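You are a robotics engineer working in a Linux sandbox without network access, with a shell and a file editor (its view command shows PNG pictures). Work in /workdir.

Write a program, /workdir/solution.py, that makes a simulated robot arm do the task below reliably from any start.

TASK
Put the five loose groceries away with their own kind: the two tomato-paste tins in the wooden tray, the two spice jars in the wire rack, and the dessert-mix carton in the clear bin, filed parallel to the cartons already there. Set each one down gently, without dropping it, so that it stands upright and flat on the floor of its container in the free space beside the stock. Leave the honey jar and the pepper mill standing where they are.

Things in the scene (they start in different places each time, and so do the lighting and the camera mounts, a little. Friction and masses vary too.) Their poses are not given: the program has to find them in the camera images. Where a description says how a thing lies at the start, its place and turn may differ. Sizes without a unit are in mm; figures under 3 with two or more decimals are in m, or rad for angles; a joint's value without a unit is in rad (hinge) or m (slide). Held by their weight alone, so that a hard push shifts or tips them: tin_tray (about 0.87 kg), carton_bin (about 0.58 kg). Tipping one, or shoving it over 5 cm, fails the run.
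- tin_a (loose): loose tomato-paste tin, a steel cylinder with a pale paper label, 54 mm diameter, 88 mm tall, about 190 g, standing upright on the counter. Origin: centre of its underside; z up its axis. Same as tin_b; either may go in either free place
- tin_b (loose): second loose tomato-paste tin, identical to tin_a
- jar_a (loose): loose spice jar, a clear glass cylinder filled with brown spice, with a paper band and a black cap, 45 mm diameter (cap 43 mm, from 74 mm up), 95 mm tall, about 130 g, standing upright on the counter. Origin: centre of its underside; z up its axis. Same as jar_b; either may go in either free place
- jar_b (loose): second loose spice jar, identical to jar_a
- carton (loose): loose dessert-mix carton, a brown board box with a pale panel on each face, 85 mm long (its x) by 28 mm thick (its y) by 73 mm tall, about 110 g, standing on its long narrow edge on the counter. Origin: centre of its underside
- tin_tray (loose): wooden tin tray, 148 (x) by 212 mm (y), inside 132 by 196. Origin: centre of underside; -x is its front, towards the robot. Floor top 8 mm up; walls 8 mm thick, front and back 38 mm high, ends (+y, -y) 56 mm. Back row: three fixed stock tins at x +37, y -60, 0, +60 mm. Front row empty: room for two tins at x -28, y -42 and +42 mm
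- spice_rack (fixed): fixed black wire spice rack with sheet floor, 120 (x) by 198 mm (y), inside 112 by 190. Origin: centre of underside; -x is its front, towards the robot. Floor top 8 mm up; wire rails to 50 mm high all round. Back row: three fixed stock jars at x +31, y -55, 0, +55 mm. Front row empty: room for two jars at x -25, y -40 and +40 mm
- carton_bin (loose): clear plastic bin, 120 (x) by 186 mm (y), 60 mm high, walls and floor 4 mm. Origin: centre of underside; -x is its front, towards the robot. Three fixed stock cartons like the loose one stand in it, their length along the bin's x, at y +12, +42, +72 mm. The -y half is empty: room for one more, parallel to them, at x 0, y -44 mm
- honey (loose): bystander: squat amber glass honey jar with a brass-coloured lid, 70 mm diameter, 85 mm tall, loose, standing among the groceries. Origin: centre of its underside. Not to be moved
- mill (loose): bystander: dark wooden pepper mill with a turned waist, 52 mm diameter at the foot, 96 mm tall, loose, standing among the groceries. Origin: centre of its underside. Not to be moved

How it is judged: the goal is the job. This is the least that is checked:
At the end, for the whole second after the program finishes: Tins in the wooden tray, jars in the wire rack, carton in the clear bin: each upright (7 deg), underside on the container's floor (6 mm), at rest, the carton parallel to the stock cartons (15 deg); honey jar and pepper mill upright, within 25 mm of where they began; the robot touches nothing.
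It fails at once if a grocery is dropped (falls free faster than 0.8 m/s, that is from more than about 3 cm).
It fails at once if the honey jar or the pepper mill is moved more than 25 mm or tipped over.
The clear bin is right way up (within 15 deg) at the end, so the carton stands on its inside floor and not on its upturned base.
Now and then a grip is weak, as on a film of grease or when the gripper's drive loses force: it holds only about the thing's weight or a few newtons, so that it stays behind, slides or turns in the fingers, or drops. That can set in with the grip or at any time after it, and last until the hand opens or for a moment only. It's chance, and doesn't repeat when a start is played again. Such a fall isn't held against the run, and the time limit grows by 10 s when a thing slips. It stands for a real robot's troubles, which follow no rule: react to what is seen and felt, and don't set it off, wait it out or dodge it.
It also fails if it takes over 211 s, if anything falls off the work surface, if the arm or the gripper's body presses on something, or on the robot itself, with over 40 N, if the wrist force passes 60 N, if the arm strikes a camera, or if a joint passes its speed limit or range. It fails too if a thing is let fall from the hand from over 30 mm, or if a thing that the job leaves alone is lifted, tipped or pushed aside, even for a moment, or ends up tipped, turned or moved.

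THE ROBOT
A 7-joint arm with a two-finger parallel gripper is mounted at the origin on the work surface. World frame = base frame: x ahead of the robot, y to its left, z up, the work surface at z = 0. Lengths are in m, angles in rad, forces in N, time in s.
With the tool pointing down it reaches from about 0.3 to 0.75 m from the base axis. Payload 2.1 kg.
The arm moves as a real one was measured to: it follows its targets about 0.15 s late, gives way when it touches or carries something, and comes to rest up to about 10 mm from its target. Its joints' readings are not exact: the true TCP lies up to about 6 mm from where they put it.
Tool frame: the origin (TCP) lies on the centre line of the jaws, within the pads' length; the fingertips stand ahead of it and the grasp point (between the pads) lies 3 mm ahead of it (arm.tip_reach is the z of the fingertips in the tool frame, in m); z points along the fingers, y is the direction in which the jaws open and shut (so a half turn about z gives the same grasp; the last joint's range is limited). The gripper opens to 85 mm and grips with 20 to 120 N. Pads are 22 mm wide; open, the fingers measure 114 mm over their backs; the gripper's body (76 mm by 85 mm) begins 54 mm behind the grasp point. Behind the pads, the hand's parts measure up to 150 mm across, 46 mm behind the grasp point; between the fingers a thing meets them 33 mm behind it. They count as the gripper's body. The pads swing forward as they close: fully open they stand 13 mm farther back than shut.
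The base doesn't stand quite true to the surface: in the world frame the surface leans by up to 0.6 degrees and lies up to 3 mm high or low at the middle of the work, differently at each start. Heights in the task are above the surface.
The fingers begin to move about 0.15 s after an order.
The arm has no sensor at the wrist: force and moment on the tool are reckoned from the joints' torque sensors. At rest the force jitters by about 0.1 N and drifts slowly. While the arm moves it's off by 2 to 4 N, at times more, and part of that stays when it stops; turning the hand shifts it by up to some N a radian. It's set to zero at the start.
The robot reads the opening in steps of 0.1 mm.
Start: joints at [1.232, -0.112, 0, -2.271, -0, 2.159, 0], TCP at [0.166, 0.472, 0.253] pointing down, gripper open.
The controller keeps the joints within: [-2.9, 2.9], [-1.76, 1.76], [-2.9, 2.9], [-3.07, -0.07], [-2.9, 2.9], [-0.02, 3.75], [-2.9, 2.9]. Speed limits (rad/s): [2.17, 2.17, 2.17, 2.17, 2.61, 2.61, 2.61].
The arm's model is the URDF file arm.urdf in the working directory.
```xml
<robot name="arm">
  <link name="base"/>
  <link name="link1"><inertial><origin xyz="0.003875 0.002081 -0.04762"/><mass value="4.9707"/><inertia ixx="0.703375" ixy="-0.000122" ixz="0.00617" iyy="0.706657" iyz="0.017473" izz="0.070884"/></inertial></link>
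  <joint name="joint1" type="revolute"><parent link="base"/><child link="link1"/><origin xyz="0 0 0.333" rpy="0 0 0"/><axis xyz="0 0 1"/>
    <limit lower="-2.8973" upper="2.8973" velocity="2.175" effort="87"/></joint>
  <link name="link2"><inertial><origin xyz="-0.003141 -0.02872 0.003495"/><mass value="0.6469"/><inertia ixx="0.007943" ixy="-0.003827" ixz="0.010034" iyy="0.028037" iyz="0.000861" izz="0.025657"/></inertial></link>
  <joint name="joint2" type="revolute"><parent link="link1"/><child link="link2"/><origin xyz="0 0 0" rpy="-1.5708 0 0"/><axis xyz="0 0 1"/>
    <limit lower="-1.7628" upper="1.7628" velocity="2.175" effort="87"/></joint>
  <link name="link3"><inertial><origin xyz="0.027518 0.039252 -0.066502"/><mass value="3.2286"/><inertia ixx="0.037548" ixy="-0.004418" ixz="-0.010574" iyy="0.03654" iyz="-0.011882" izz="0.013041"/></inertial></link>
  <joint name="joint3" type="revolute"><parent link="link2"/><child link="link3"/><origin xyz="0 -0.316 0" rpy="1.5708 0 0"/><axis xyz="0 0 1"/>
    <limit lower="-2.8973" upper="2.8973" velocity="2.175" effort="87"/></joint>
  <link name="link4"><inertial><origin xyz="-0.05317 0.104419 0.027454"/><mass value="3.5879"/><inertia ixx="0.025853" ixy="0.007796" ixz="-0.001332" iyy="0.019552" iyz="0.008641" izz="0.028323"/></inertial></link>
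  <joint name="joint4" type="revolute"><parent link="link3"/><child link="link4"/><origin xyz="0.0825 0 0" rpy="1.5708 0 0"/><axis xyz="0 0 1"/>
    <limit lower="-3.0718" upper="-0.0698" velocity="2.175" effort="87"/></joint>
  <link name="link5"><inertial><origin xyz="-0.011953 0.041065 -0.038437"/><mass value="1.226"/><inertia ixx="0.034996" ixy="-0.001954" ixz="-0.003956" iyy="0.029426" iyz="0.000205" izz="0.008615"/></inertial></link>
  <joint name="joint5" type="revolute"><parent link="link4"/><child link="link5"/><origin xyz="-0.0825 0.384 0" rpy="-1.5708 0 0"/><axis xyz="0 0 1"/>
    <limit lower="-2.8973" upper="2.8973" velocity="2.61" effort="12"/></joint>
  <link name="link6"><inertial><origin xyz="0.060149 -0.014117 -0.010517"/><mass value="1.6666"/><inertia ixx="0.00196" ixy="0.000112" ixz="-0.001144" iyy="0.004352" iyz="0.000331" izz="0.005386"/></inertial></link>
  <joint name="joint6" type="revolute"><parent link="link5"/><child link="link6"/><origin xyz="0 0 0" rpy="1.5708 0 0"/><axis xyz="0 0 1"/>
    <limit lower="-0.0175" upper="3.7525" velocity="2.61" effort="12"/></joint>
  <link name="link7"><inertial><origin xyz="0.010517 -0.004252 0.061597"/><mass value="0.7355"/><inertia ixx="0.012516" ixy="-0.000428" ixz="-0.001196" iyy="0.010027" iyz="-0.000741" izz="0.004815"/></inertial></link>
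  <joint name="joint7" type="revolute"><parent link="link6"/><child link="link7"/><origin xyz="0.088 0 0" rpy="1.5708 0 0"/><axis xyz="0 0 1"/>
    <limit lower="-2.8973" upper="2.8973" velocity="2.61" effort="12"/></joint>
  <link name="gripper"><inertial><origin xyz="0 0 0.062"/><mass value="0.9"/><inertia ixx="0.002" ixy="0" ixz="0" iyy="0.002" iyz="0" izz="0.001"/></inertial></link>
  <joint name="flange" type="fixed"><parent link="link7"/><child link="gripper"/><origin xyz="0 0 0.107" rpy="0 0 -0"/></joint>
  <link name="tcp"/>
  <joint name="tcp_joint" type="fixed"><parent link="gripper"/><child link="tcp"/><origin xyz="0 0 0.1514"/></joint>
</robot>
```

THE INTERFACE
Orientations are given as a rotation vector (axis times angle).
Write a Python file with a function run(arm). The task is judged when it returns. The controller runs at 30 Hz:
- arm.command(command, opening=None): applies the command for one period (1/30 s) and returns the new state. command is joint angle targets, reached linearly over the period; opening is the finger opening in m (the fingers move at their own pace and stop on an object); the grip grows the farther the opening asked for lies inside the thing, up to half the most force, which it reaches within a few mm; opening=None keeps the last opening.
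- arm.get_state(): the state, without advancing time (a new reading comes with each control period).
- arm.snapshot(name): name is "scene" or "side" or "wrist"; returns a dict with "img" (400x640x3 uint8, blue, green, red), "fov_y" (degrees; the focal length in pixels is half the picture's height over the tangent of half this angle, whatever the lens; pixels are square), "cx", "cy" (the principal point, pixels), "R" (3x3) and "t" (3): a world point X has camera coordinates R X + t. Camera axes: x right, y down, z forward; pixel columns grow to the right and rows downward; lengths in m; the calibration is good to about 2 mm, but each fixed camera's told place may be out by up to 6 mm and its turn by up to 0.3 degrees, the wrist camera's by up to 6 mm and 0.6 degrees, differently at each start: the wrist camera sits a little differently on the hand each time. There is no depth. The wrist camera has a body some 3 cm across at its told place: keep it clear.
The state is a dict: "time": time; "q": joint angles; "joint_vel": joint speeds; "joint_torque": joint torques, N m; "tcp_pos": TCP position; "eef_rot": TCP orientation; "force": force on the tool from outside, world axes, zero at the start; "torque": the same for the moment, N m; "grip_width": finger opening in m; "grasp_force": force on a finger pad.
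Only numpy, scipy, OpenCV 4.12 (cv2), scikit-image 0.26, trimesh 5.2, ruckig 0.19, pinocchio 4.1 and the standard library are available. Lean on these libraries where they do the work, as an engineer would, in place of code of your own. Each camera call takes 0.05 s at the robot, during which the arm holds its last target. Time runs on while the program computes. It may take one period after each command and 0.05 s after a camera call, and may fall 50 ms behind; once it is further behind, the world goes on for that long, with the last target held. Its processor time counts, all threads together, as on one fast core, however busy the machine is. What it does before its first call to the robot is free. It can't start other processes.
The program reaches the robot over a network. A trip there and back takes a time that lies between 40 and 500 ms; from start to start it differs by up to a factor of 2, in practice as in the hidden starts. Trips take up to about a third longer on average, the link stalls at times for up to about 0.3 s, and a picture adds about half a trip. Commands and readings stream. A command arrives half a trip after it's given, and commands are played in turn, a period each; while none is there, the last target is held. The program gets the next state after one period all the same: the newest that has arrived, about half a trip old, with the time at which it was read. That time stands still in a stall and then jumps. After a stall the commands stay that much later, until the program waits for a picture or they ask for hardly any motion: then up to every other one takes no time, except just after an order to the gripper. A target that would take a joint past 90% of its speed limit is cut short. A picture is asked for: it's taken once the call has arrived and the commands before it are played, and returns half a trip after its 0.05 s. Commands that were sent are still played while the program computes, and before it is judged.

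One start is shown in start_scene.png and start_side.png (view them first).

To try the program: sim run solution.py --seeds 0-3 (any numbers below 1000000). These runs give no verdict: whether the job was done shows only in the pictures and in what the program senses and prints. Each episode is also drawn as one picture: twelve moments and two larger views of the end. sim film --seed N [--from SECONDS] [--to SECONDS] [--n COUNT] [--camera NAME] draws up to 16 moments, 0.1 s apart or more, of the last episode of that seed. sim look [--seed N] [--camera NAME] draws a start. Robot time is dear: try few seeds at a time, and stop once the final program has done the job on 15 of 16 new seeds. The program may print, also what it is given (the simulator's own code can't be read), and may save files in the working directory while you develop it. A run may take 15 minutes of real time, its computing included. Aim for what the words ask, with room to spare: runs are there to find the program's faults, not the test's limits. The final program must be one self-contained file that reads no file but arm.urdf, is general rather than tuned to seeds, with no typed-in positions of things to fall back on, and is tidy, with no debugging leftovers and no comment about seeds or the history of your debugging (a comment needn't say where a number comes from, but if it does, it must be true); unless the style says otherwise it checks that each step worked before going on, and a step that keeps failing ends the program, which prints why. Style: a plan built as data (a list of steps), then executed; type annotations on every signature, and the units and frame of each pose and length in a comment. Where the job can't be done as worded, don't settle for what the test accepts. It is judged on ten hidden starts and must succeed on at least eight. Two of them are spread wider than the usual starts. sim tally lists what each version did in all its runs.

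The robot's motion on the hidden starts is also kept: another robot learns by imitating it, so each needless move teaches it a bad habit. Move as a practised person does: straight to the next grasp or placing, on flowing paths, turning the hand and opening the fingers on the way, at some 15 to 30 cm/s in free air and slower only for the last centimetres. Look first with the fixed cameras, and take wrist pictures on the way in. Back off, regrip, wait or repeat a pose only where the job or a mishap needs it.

View /workdir/start_scene.png

View /workdir/start_side.png

```bash
cd /workdir; ls -la; sim --help; sim run --help; sim look --help; sim film --help; nproc; python3 --version
```

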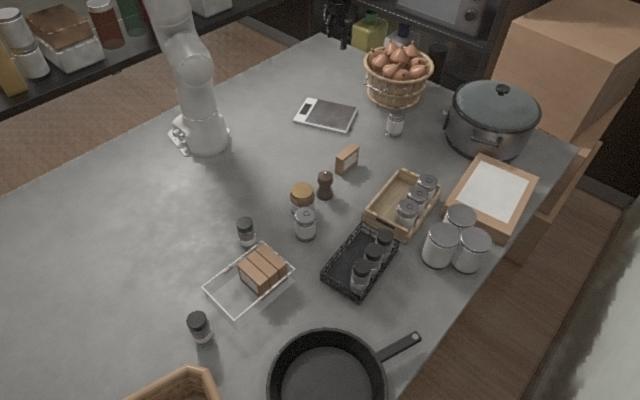

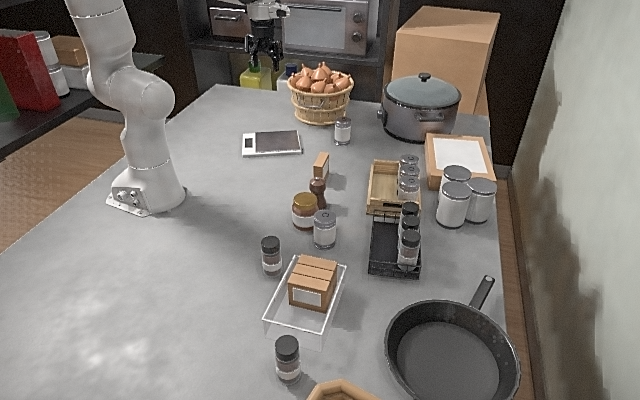

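```text
total 736
drwxr-xr-x  3 agent agent   4096 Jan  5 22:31 .
drwxr-xr-x 23 root  root    4096 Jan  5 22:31 ..
-rw-r--r--  1 agent agent   3563 Jan  1  1970 arm.urdf
drwxr-xr-x  2 agent agent   4096 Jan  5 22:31 pics
-rw-r--r--  1 agent agent 343749 Jan  1  1970 start_scene.png
-rw-r--r--  1 agent agent 389464 Jan  1  1970 start_side.png
usage: sim [-h] {run,look,film,tally} ...

positional arguments:
  {run,look,film,tally}

options:
  -h, --help            show this help message and exit
usage: sim run [-h] [--seeds SEEDS] [--film] program

positional arguments:
  program

options:
  -h, --help     show this help message and exit
  --seeds SEEDS
  --film
usage: sim look [-h] [--seed SEED] [--camera CAMERA]

options:
  -h, --help       show this help message and exit
  --seed SEED
  --camera CAMERA
usage: sim film [-h] [--seed SEED] [--from START] [--to STOP] [--n N]
                [--camera CAMERA]

options:
  -h, --help       show this help message and exit
  --seed SEED
  --from START
  --to STOP
  --n N
  --camera CAMERA
4
Python 3.13.15
```

```bash
cd /workdir; mkdir -p data dev; cat > dev/grab.py <<'E'
import pickle, os, time, numpy as np
def run(arm):
    print([a for a in dir(arm) if not a.startswith('_')], arm.tip_reach)
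    d={}
    for n in ('scene','side','wrist'):
        d[n]=arm.snapshot(n); print(arm.get_state()['time'])
    d['state']=arm.get_state()
    k=int(d['scene']['img'].sum())
    pickle.dump(d,open(f'data/g_{k}.pkl','wb'))
    print('key',k)
    for n in ('scene','side','wrist'):
        s=d[n]; print(n,{k:v for k,v in s.items() if k not in('img','R','t')}, np.round(-np.array(s['R']).T@s['t'],3), np.round(s['R'],3).tolist())
    print(d['state'])
E
time sim run dev/grab.py --seeds 0-1; time sim look --seed 2; ls pics data; sim tally
```

```text
seed 0: ran (2.33 s)
  peaks (forces smoothed over 0.04 s; joint_speed as a share of its limit): {'wrist_N': 0.09, 'joint_speed': 0.0}
  printed:
    ['IKError', 'command', 'get_state', 'snapshot', 'tip_reach'] 0.022
    0.2417
    0.5833
    0.9333
    key 71979492
    scene {'fov_y': 51.208987350057626, 'cx': 318.26568453781766, 'cy': 197.37091514381794} [ 0.997 -0.575  0.932] [[0.768, 0.64, 0.005], [0.482, -0.574, -0.662], [-0.421, 0.51, -0.75]]
    side {'fov_y': 50.30189168098859, 'cx': 326.42048633076837, 'cy': 201.30765139029626} [ 0.714 -0.859  0.724] [[0.972, 0.236, 0.009], [0.149, -0.584, -0.798], [-0.183, 0.777, -0.602]]
    wrist {'fov_y': 69.59381898697725, 'cx': 322.37918905282584, 'cy': 199.2361306268572} [0.118 0.403 0.374] [[-0.943, 0.332, 0.0], [0.316, 0.896, 0.313], [0.104, 0.295, -0.95]]
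    {'time': 0.9333, 'q': array([ 1.23200082e+00, -1.12410191e-01, -7.68060613e-06, -2.27206058e+00,
            6.00370984e-07,  2.15904216e+00, -1.39172987e-05]), 'joint_vel': array([ 0.00068934, -0.0028443 ,  0.00124411, -0.00020879, -0.00017914,
           -0.00047147, -0.00101308]), 'joint_torque': array([-1.70699606e-02, -2.62026079e+01, -1.49583285e-01,  2.26205898e+01,
            5.80957527e-01,  2.54631607e+00, -1.50297955e-02]), 'tcp_pos': array([0.16602033, 0.47112607, 0.25313477]), 'eef_rot': array([ 2.56386347e+00,  1.81493994e+00, -7.80952466e-04]), 'force': array([-0.03601541, -0.12205661, -0.17191532]), 'torque': array([-0.0240659 ,  0.01176773,  0.00671948]), 'grasp_force': 0.0, 'grip_width': 0.08536}
seed 1: ran (2.59 s)
  peaks (forces smoothed over 0.04 s; joint_speed as a share of its limit): {'wrist_N': 0.04, 'joint_speed': 0.0}
  printed:
    ['IKError', 'command', 'get_state', 'snapshot', 'tip_reach'] 0.022
    0.2833
    0.7333
    1.1583
    key 75748529
    scene {'fov_y': 51.208987350057626, 'cx': 318.26568453781766, 'cy': 197.37091514381794} [ 1.007 -0.593  0.892] [[0.778, 0.628, -0.001], [0.456, -0.567, -0.686], [-0.432, 0.533, -0.727]]
    side {'fov_y': 50.30189168098859, 'cx': 326.42048633076837, 'cy': 201.30765139029626} [ 0.719 -0.84   0.74 ] [[0.976, 0.215, -0.031], [0.109, -0.608, -0.787], [-0.188, 0.765, -0.617]]
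    wrist {'fov_y': 69.59381898697725, 'cx': 322.37918905282584, 'cy': 199.2361306268572} [0.118 0.403 0.374] [[-0.943, 0.332, 0.0], [0.316, 0.896, 0.313], [0.104, 0.295, -0.95]]
    {'time': 1.1583, 'q': array([ 1.23198814e+00, -1.12415145e-01,  5.01073968e-06, -2.27205825e+00,
            9.00534303e-06,  2.15903853e+00, -1.04136409e-05]), 'joint_vel': array([ 7.12685613e-05,  1.68460635e-03, -1.91483106e-03,  1.40040143e-03,
           -1.12570923e-04, -7.51990954e-04, -2.13172519e-04]), 'joint_torque': array([-2.78356585e-01, -2.59669971e+01, -3.86174554e-01,  2.26387471e+01,
            5.63172311e-01,  2.53097716e+00, -1.33712322e-02]), 'tcp_pos': array([0.16601928, 0.47112686, 0.25313797]), 'eef_rot': array([ 2.56387637e+00,  1.81493323e+00, -7.81326729e-04]), 'force': array([-0.14529991,  0.02863988,  0.05752002]), 'torque': array([-0.00308736,  0.00645016,  0.00951524]), 'grasp_force': 0.0, 'grip_width': 0.08536}
2 run
picture: /workdir/pics/look_1.png
data:
g_71979492.pkl
g_75748529.pkl

pics:
look_1.png
version 1, dev/grab.py: 2 runs, on seeds 0-1; peak wrist force 0 N, highest fall 0 mm, largest shift of a thing to be left alone 0 mm
The program as it stands hasn't run.

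real	0m4.595s
user	0m0.020s
sys	0m0.009s

real	0m2.941s
user	0m0.020s
sys	0m0.008s
```

```bash
cd /workdir; sed -i '/print(n,/d;/print(d\[/d;/dir(arm)/d' dev/grab.py; python3 - <<'E'
s=open('dev/grab.py').read()
s=s[:s.rindex("    for n in")]
open('dev/grab.py','w').write(s)
E
mv data/g_71979492.pkl data/s0.pkl; mv data/g_75748529.pkl data/s1.pkl
sim run dev/grab.py --seeds 2-23 > /tmp/o; python3 - <<'E'
import re,os,pickle,cv2,numpy as np
t=open('/tmp/o').read()
for s,k in re.findall(r'seed (\d+):.*?key (\d+)',t,re.S): os.rename(f'data/g_{k}.pkl',f'data/s{s}.pkl')
print(re.findall(r'ran \((.*?)\)',t))
D=[pickle.load(open(f'data/s{i}.pkl','rb')) for i in range(24)]
for c in('scene','side','wrist'):
  for j in range(2):
    cv2.imwrite(f'pics/m_{c}{j}.png',np.vstack([np.hstack([D[j*12+r*3+k][c]['img'] for k in range(3)]) for r in range(4)]))
E
```

View /workdir/pics/m_scene0.png

View /workdir/pics/m_side0.png

View /workdir/pics/m_wrist0.png

```text
['2.23 s', '2.37 s', '2.95 s', '2.53 s', '2.97 s', '2.54 s', '2.3 s', '2.45 s', '2.58 s', '2.77 s', '2.38 s', '2.48 s', '2.26 s', '2.4 s', '2.98 s', '2.87 s', '2.92 s', '2.28 s', '2.43 s', '2.39 s', '2.5 s', '2.34 s']
```

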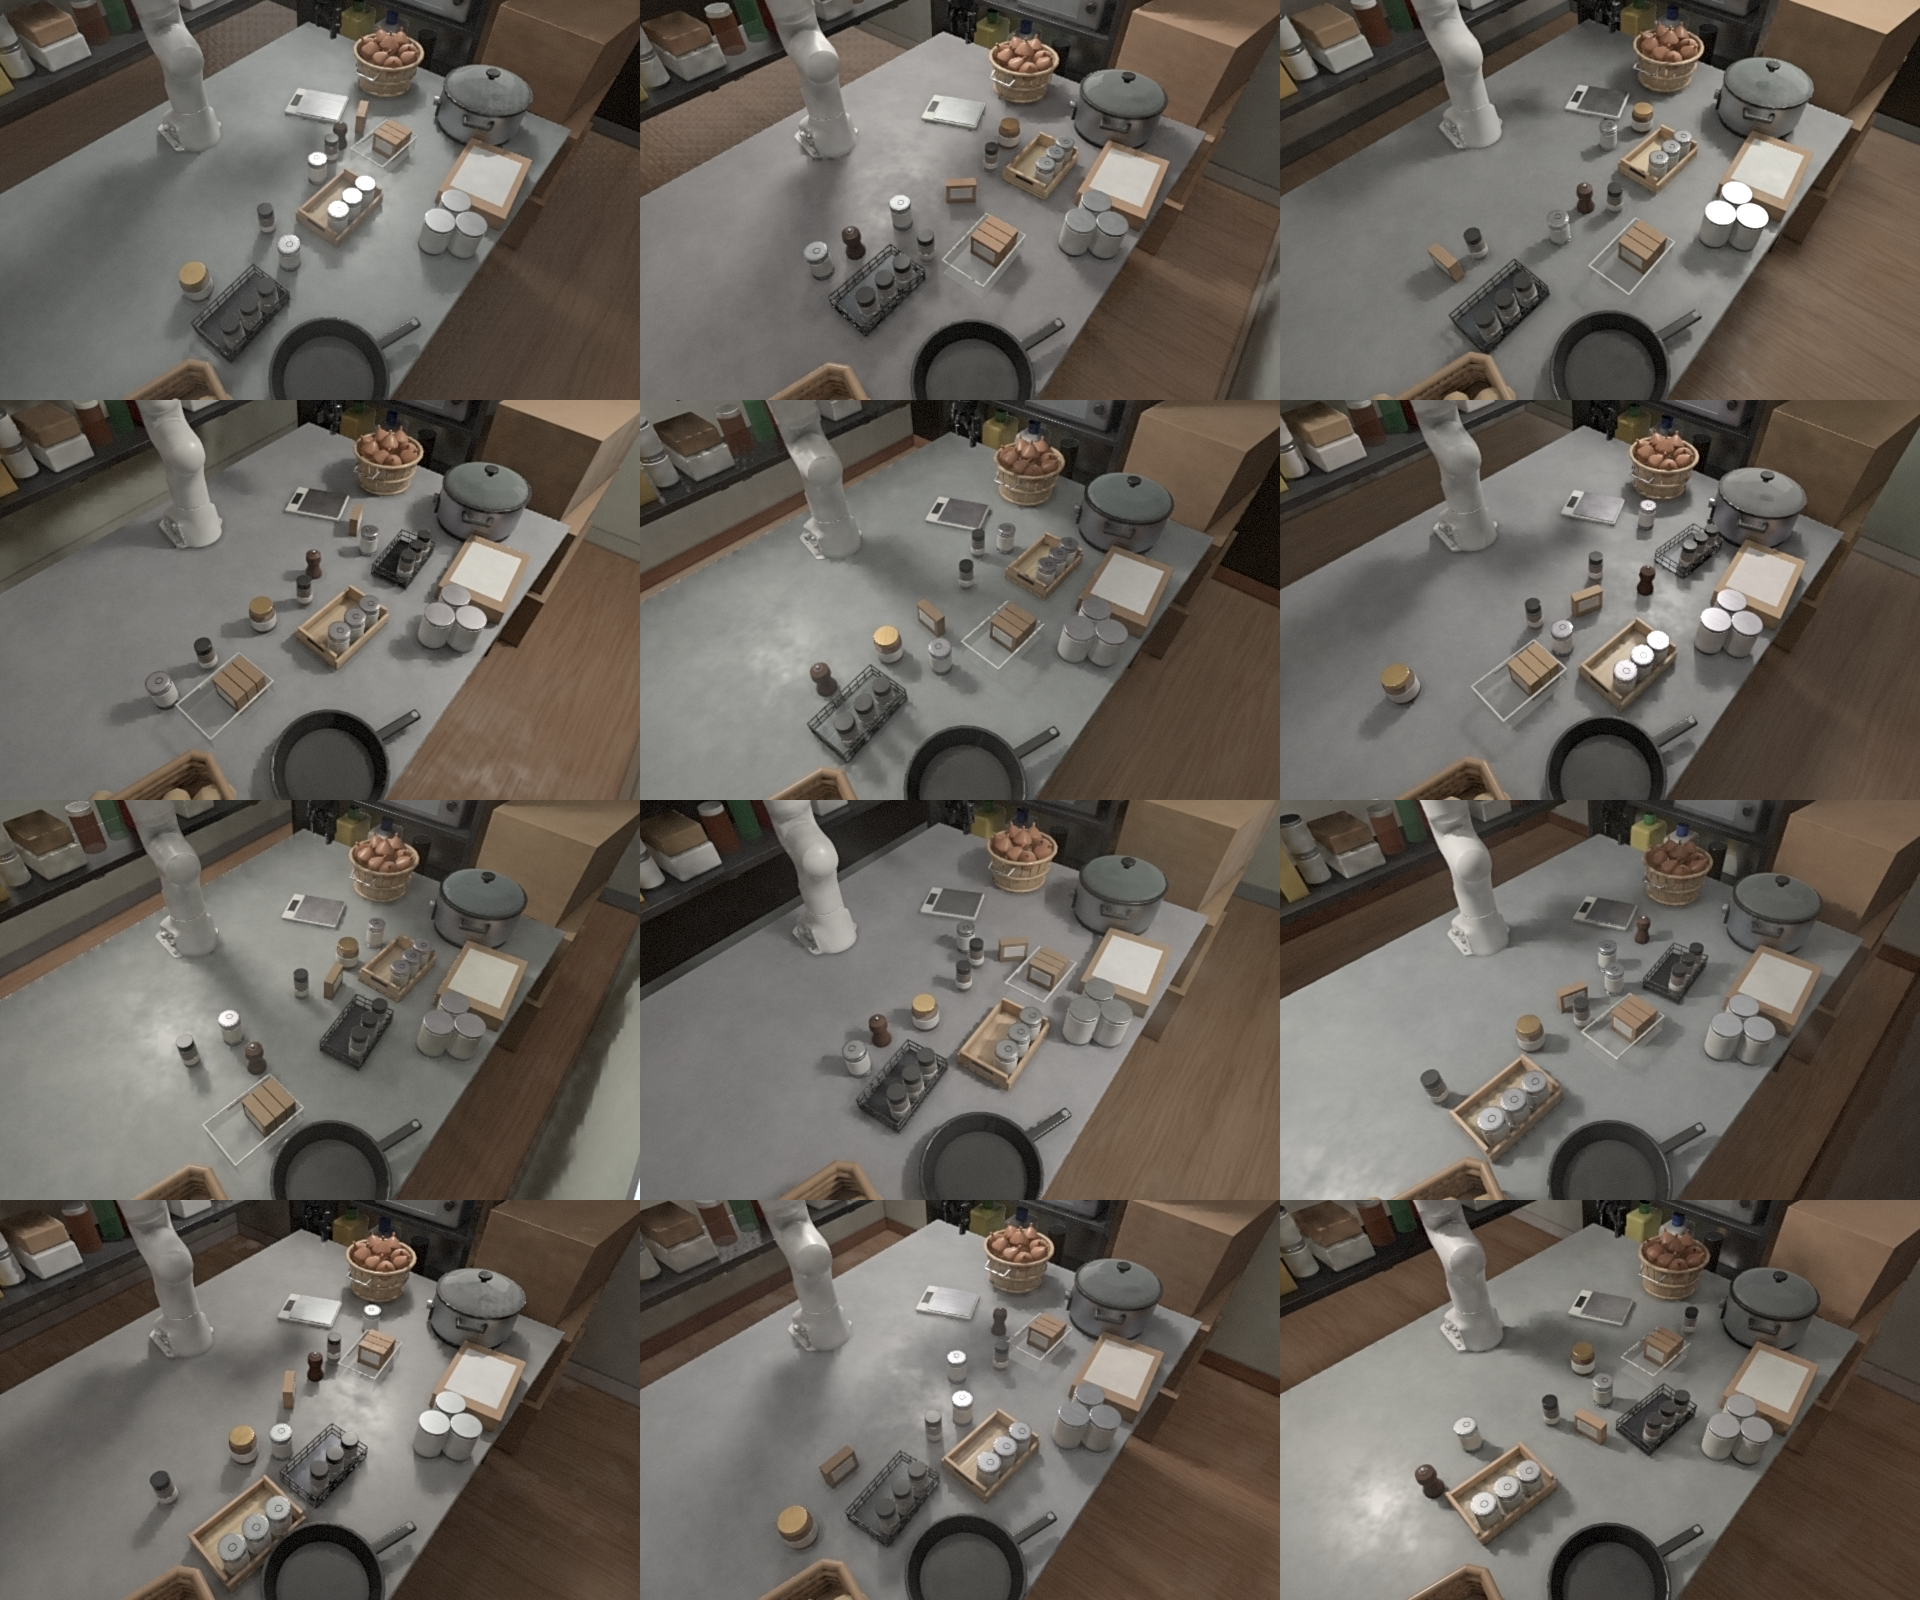

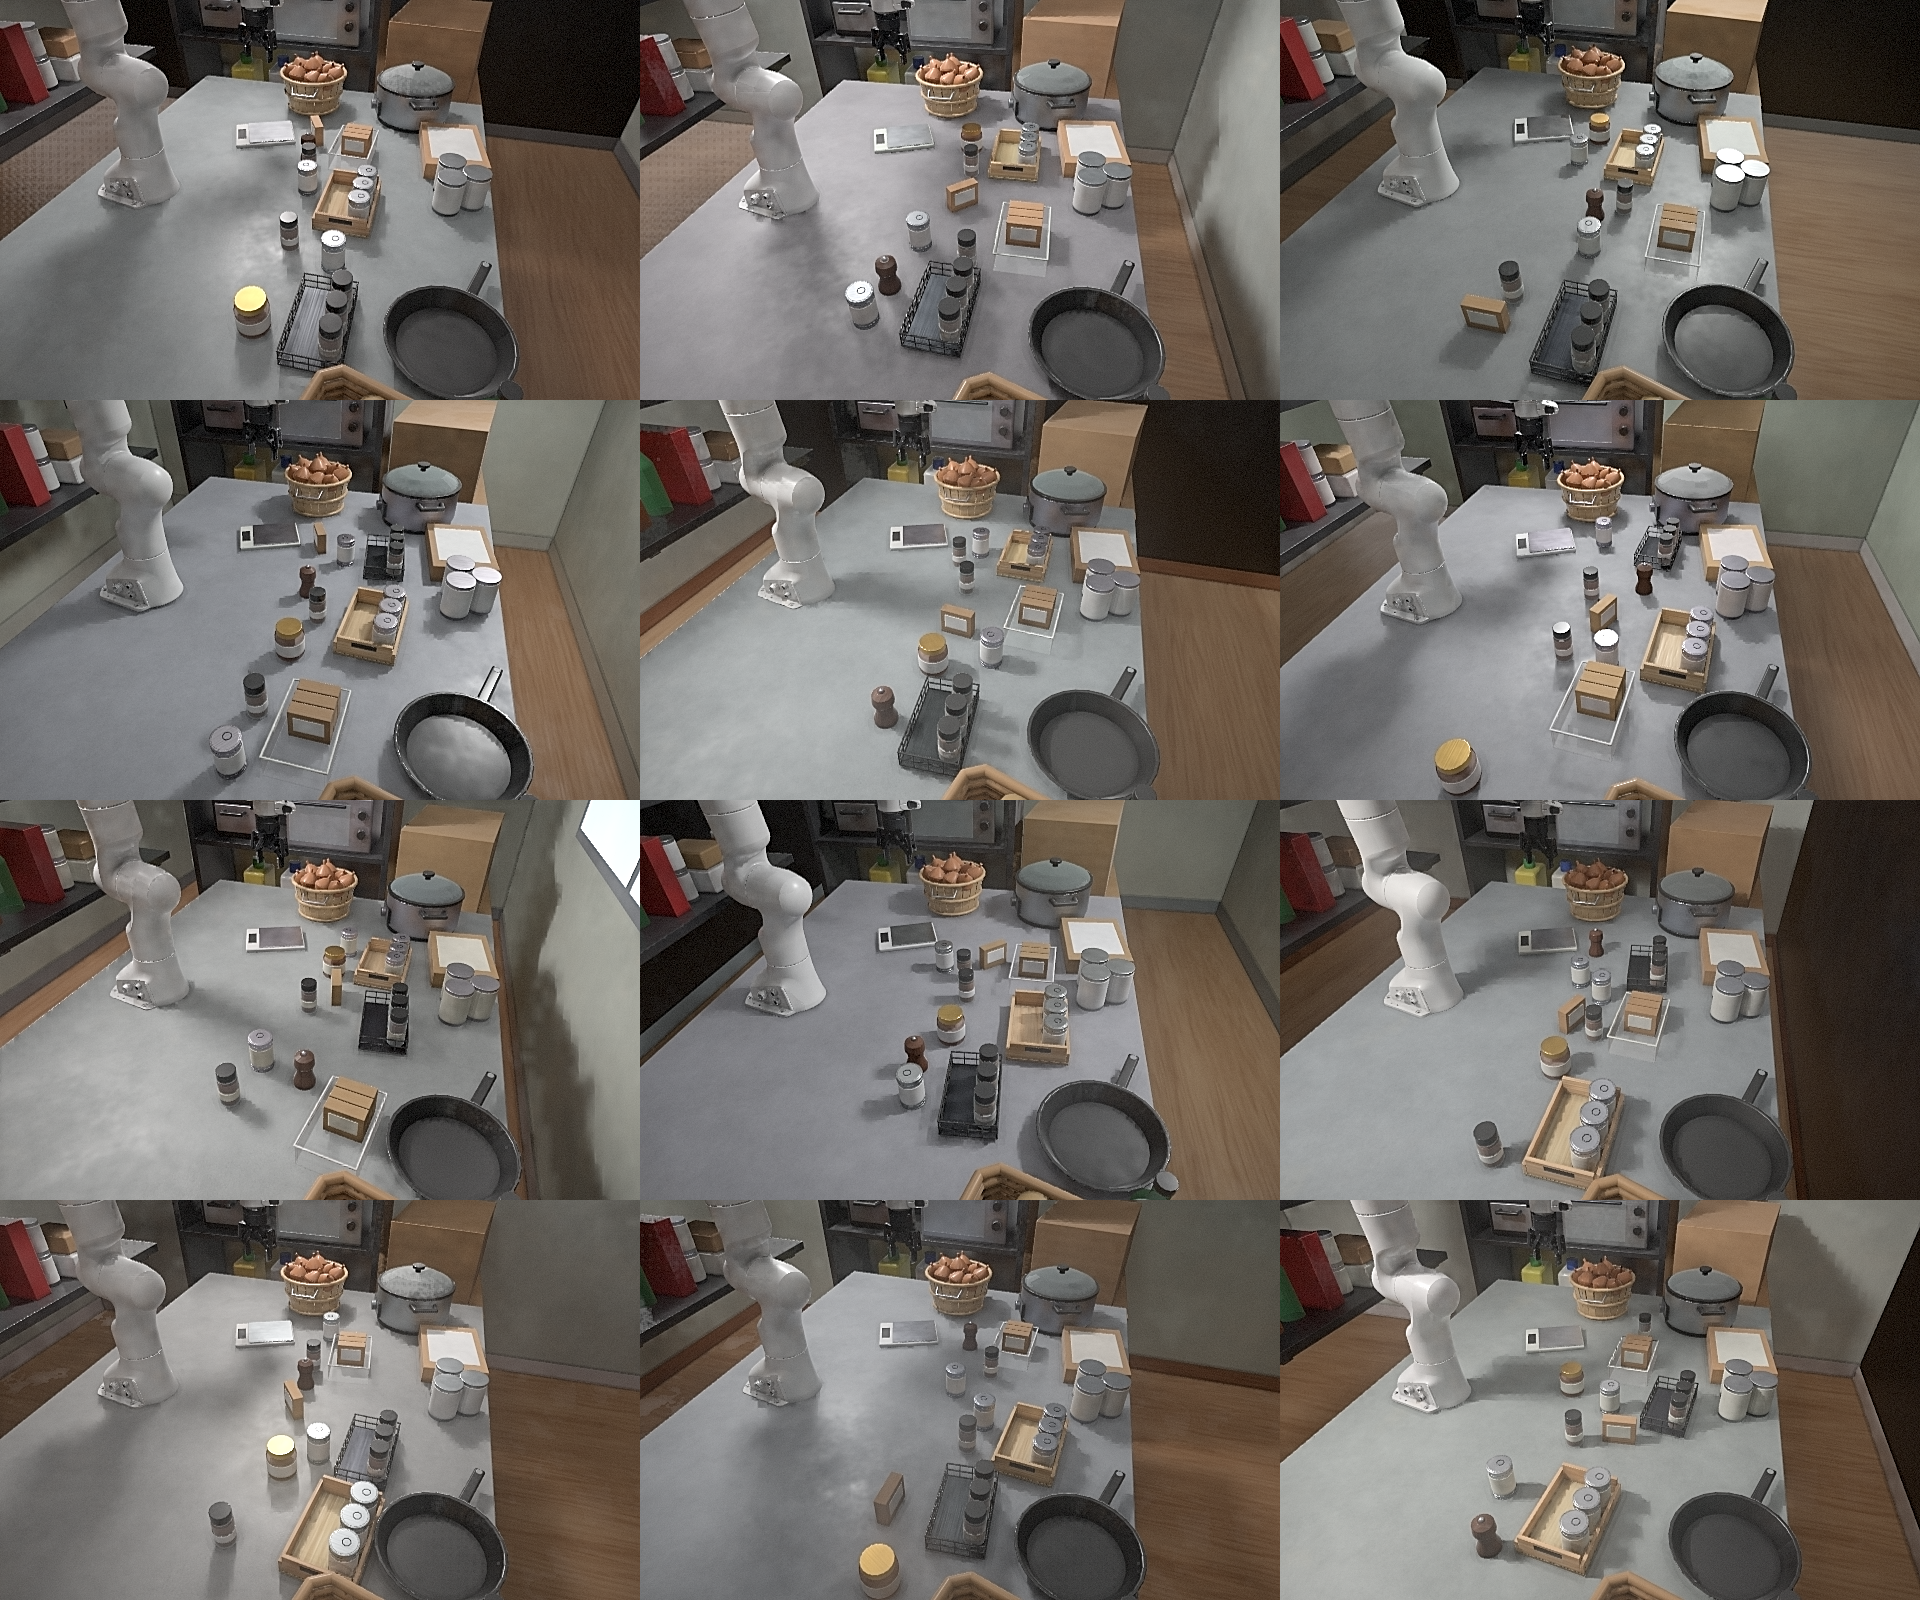

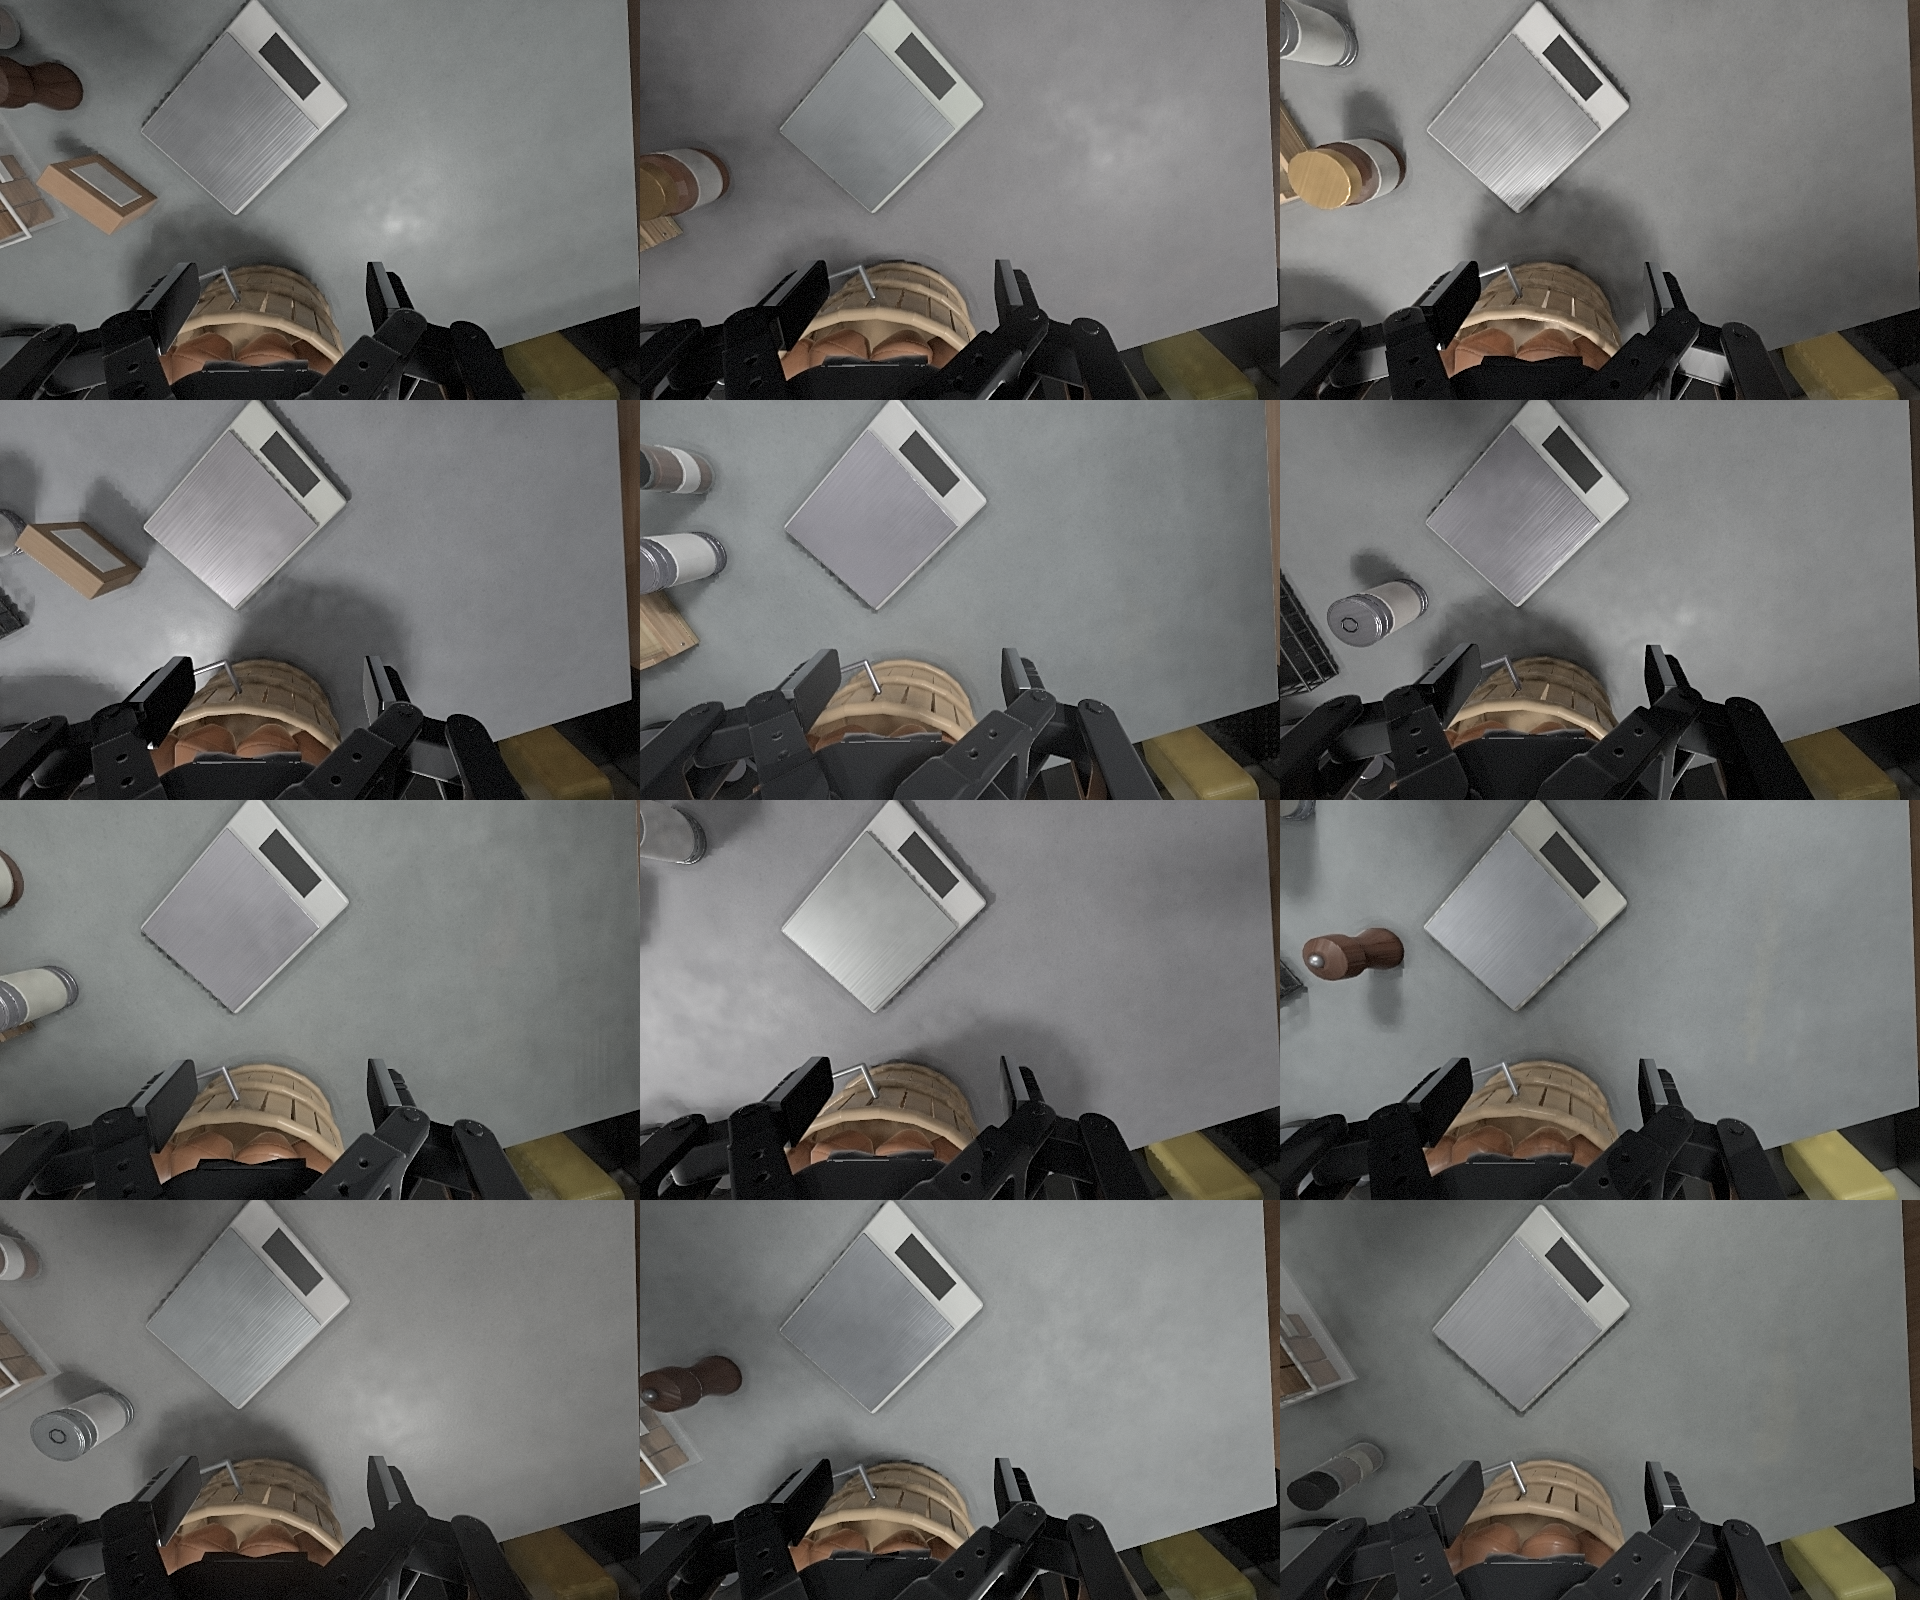

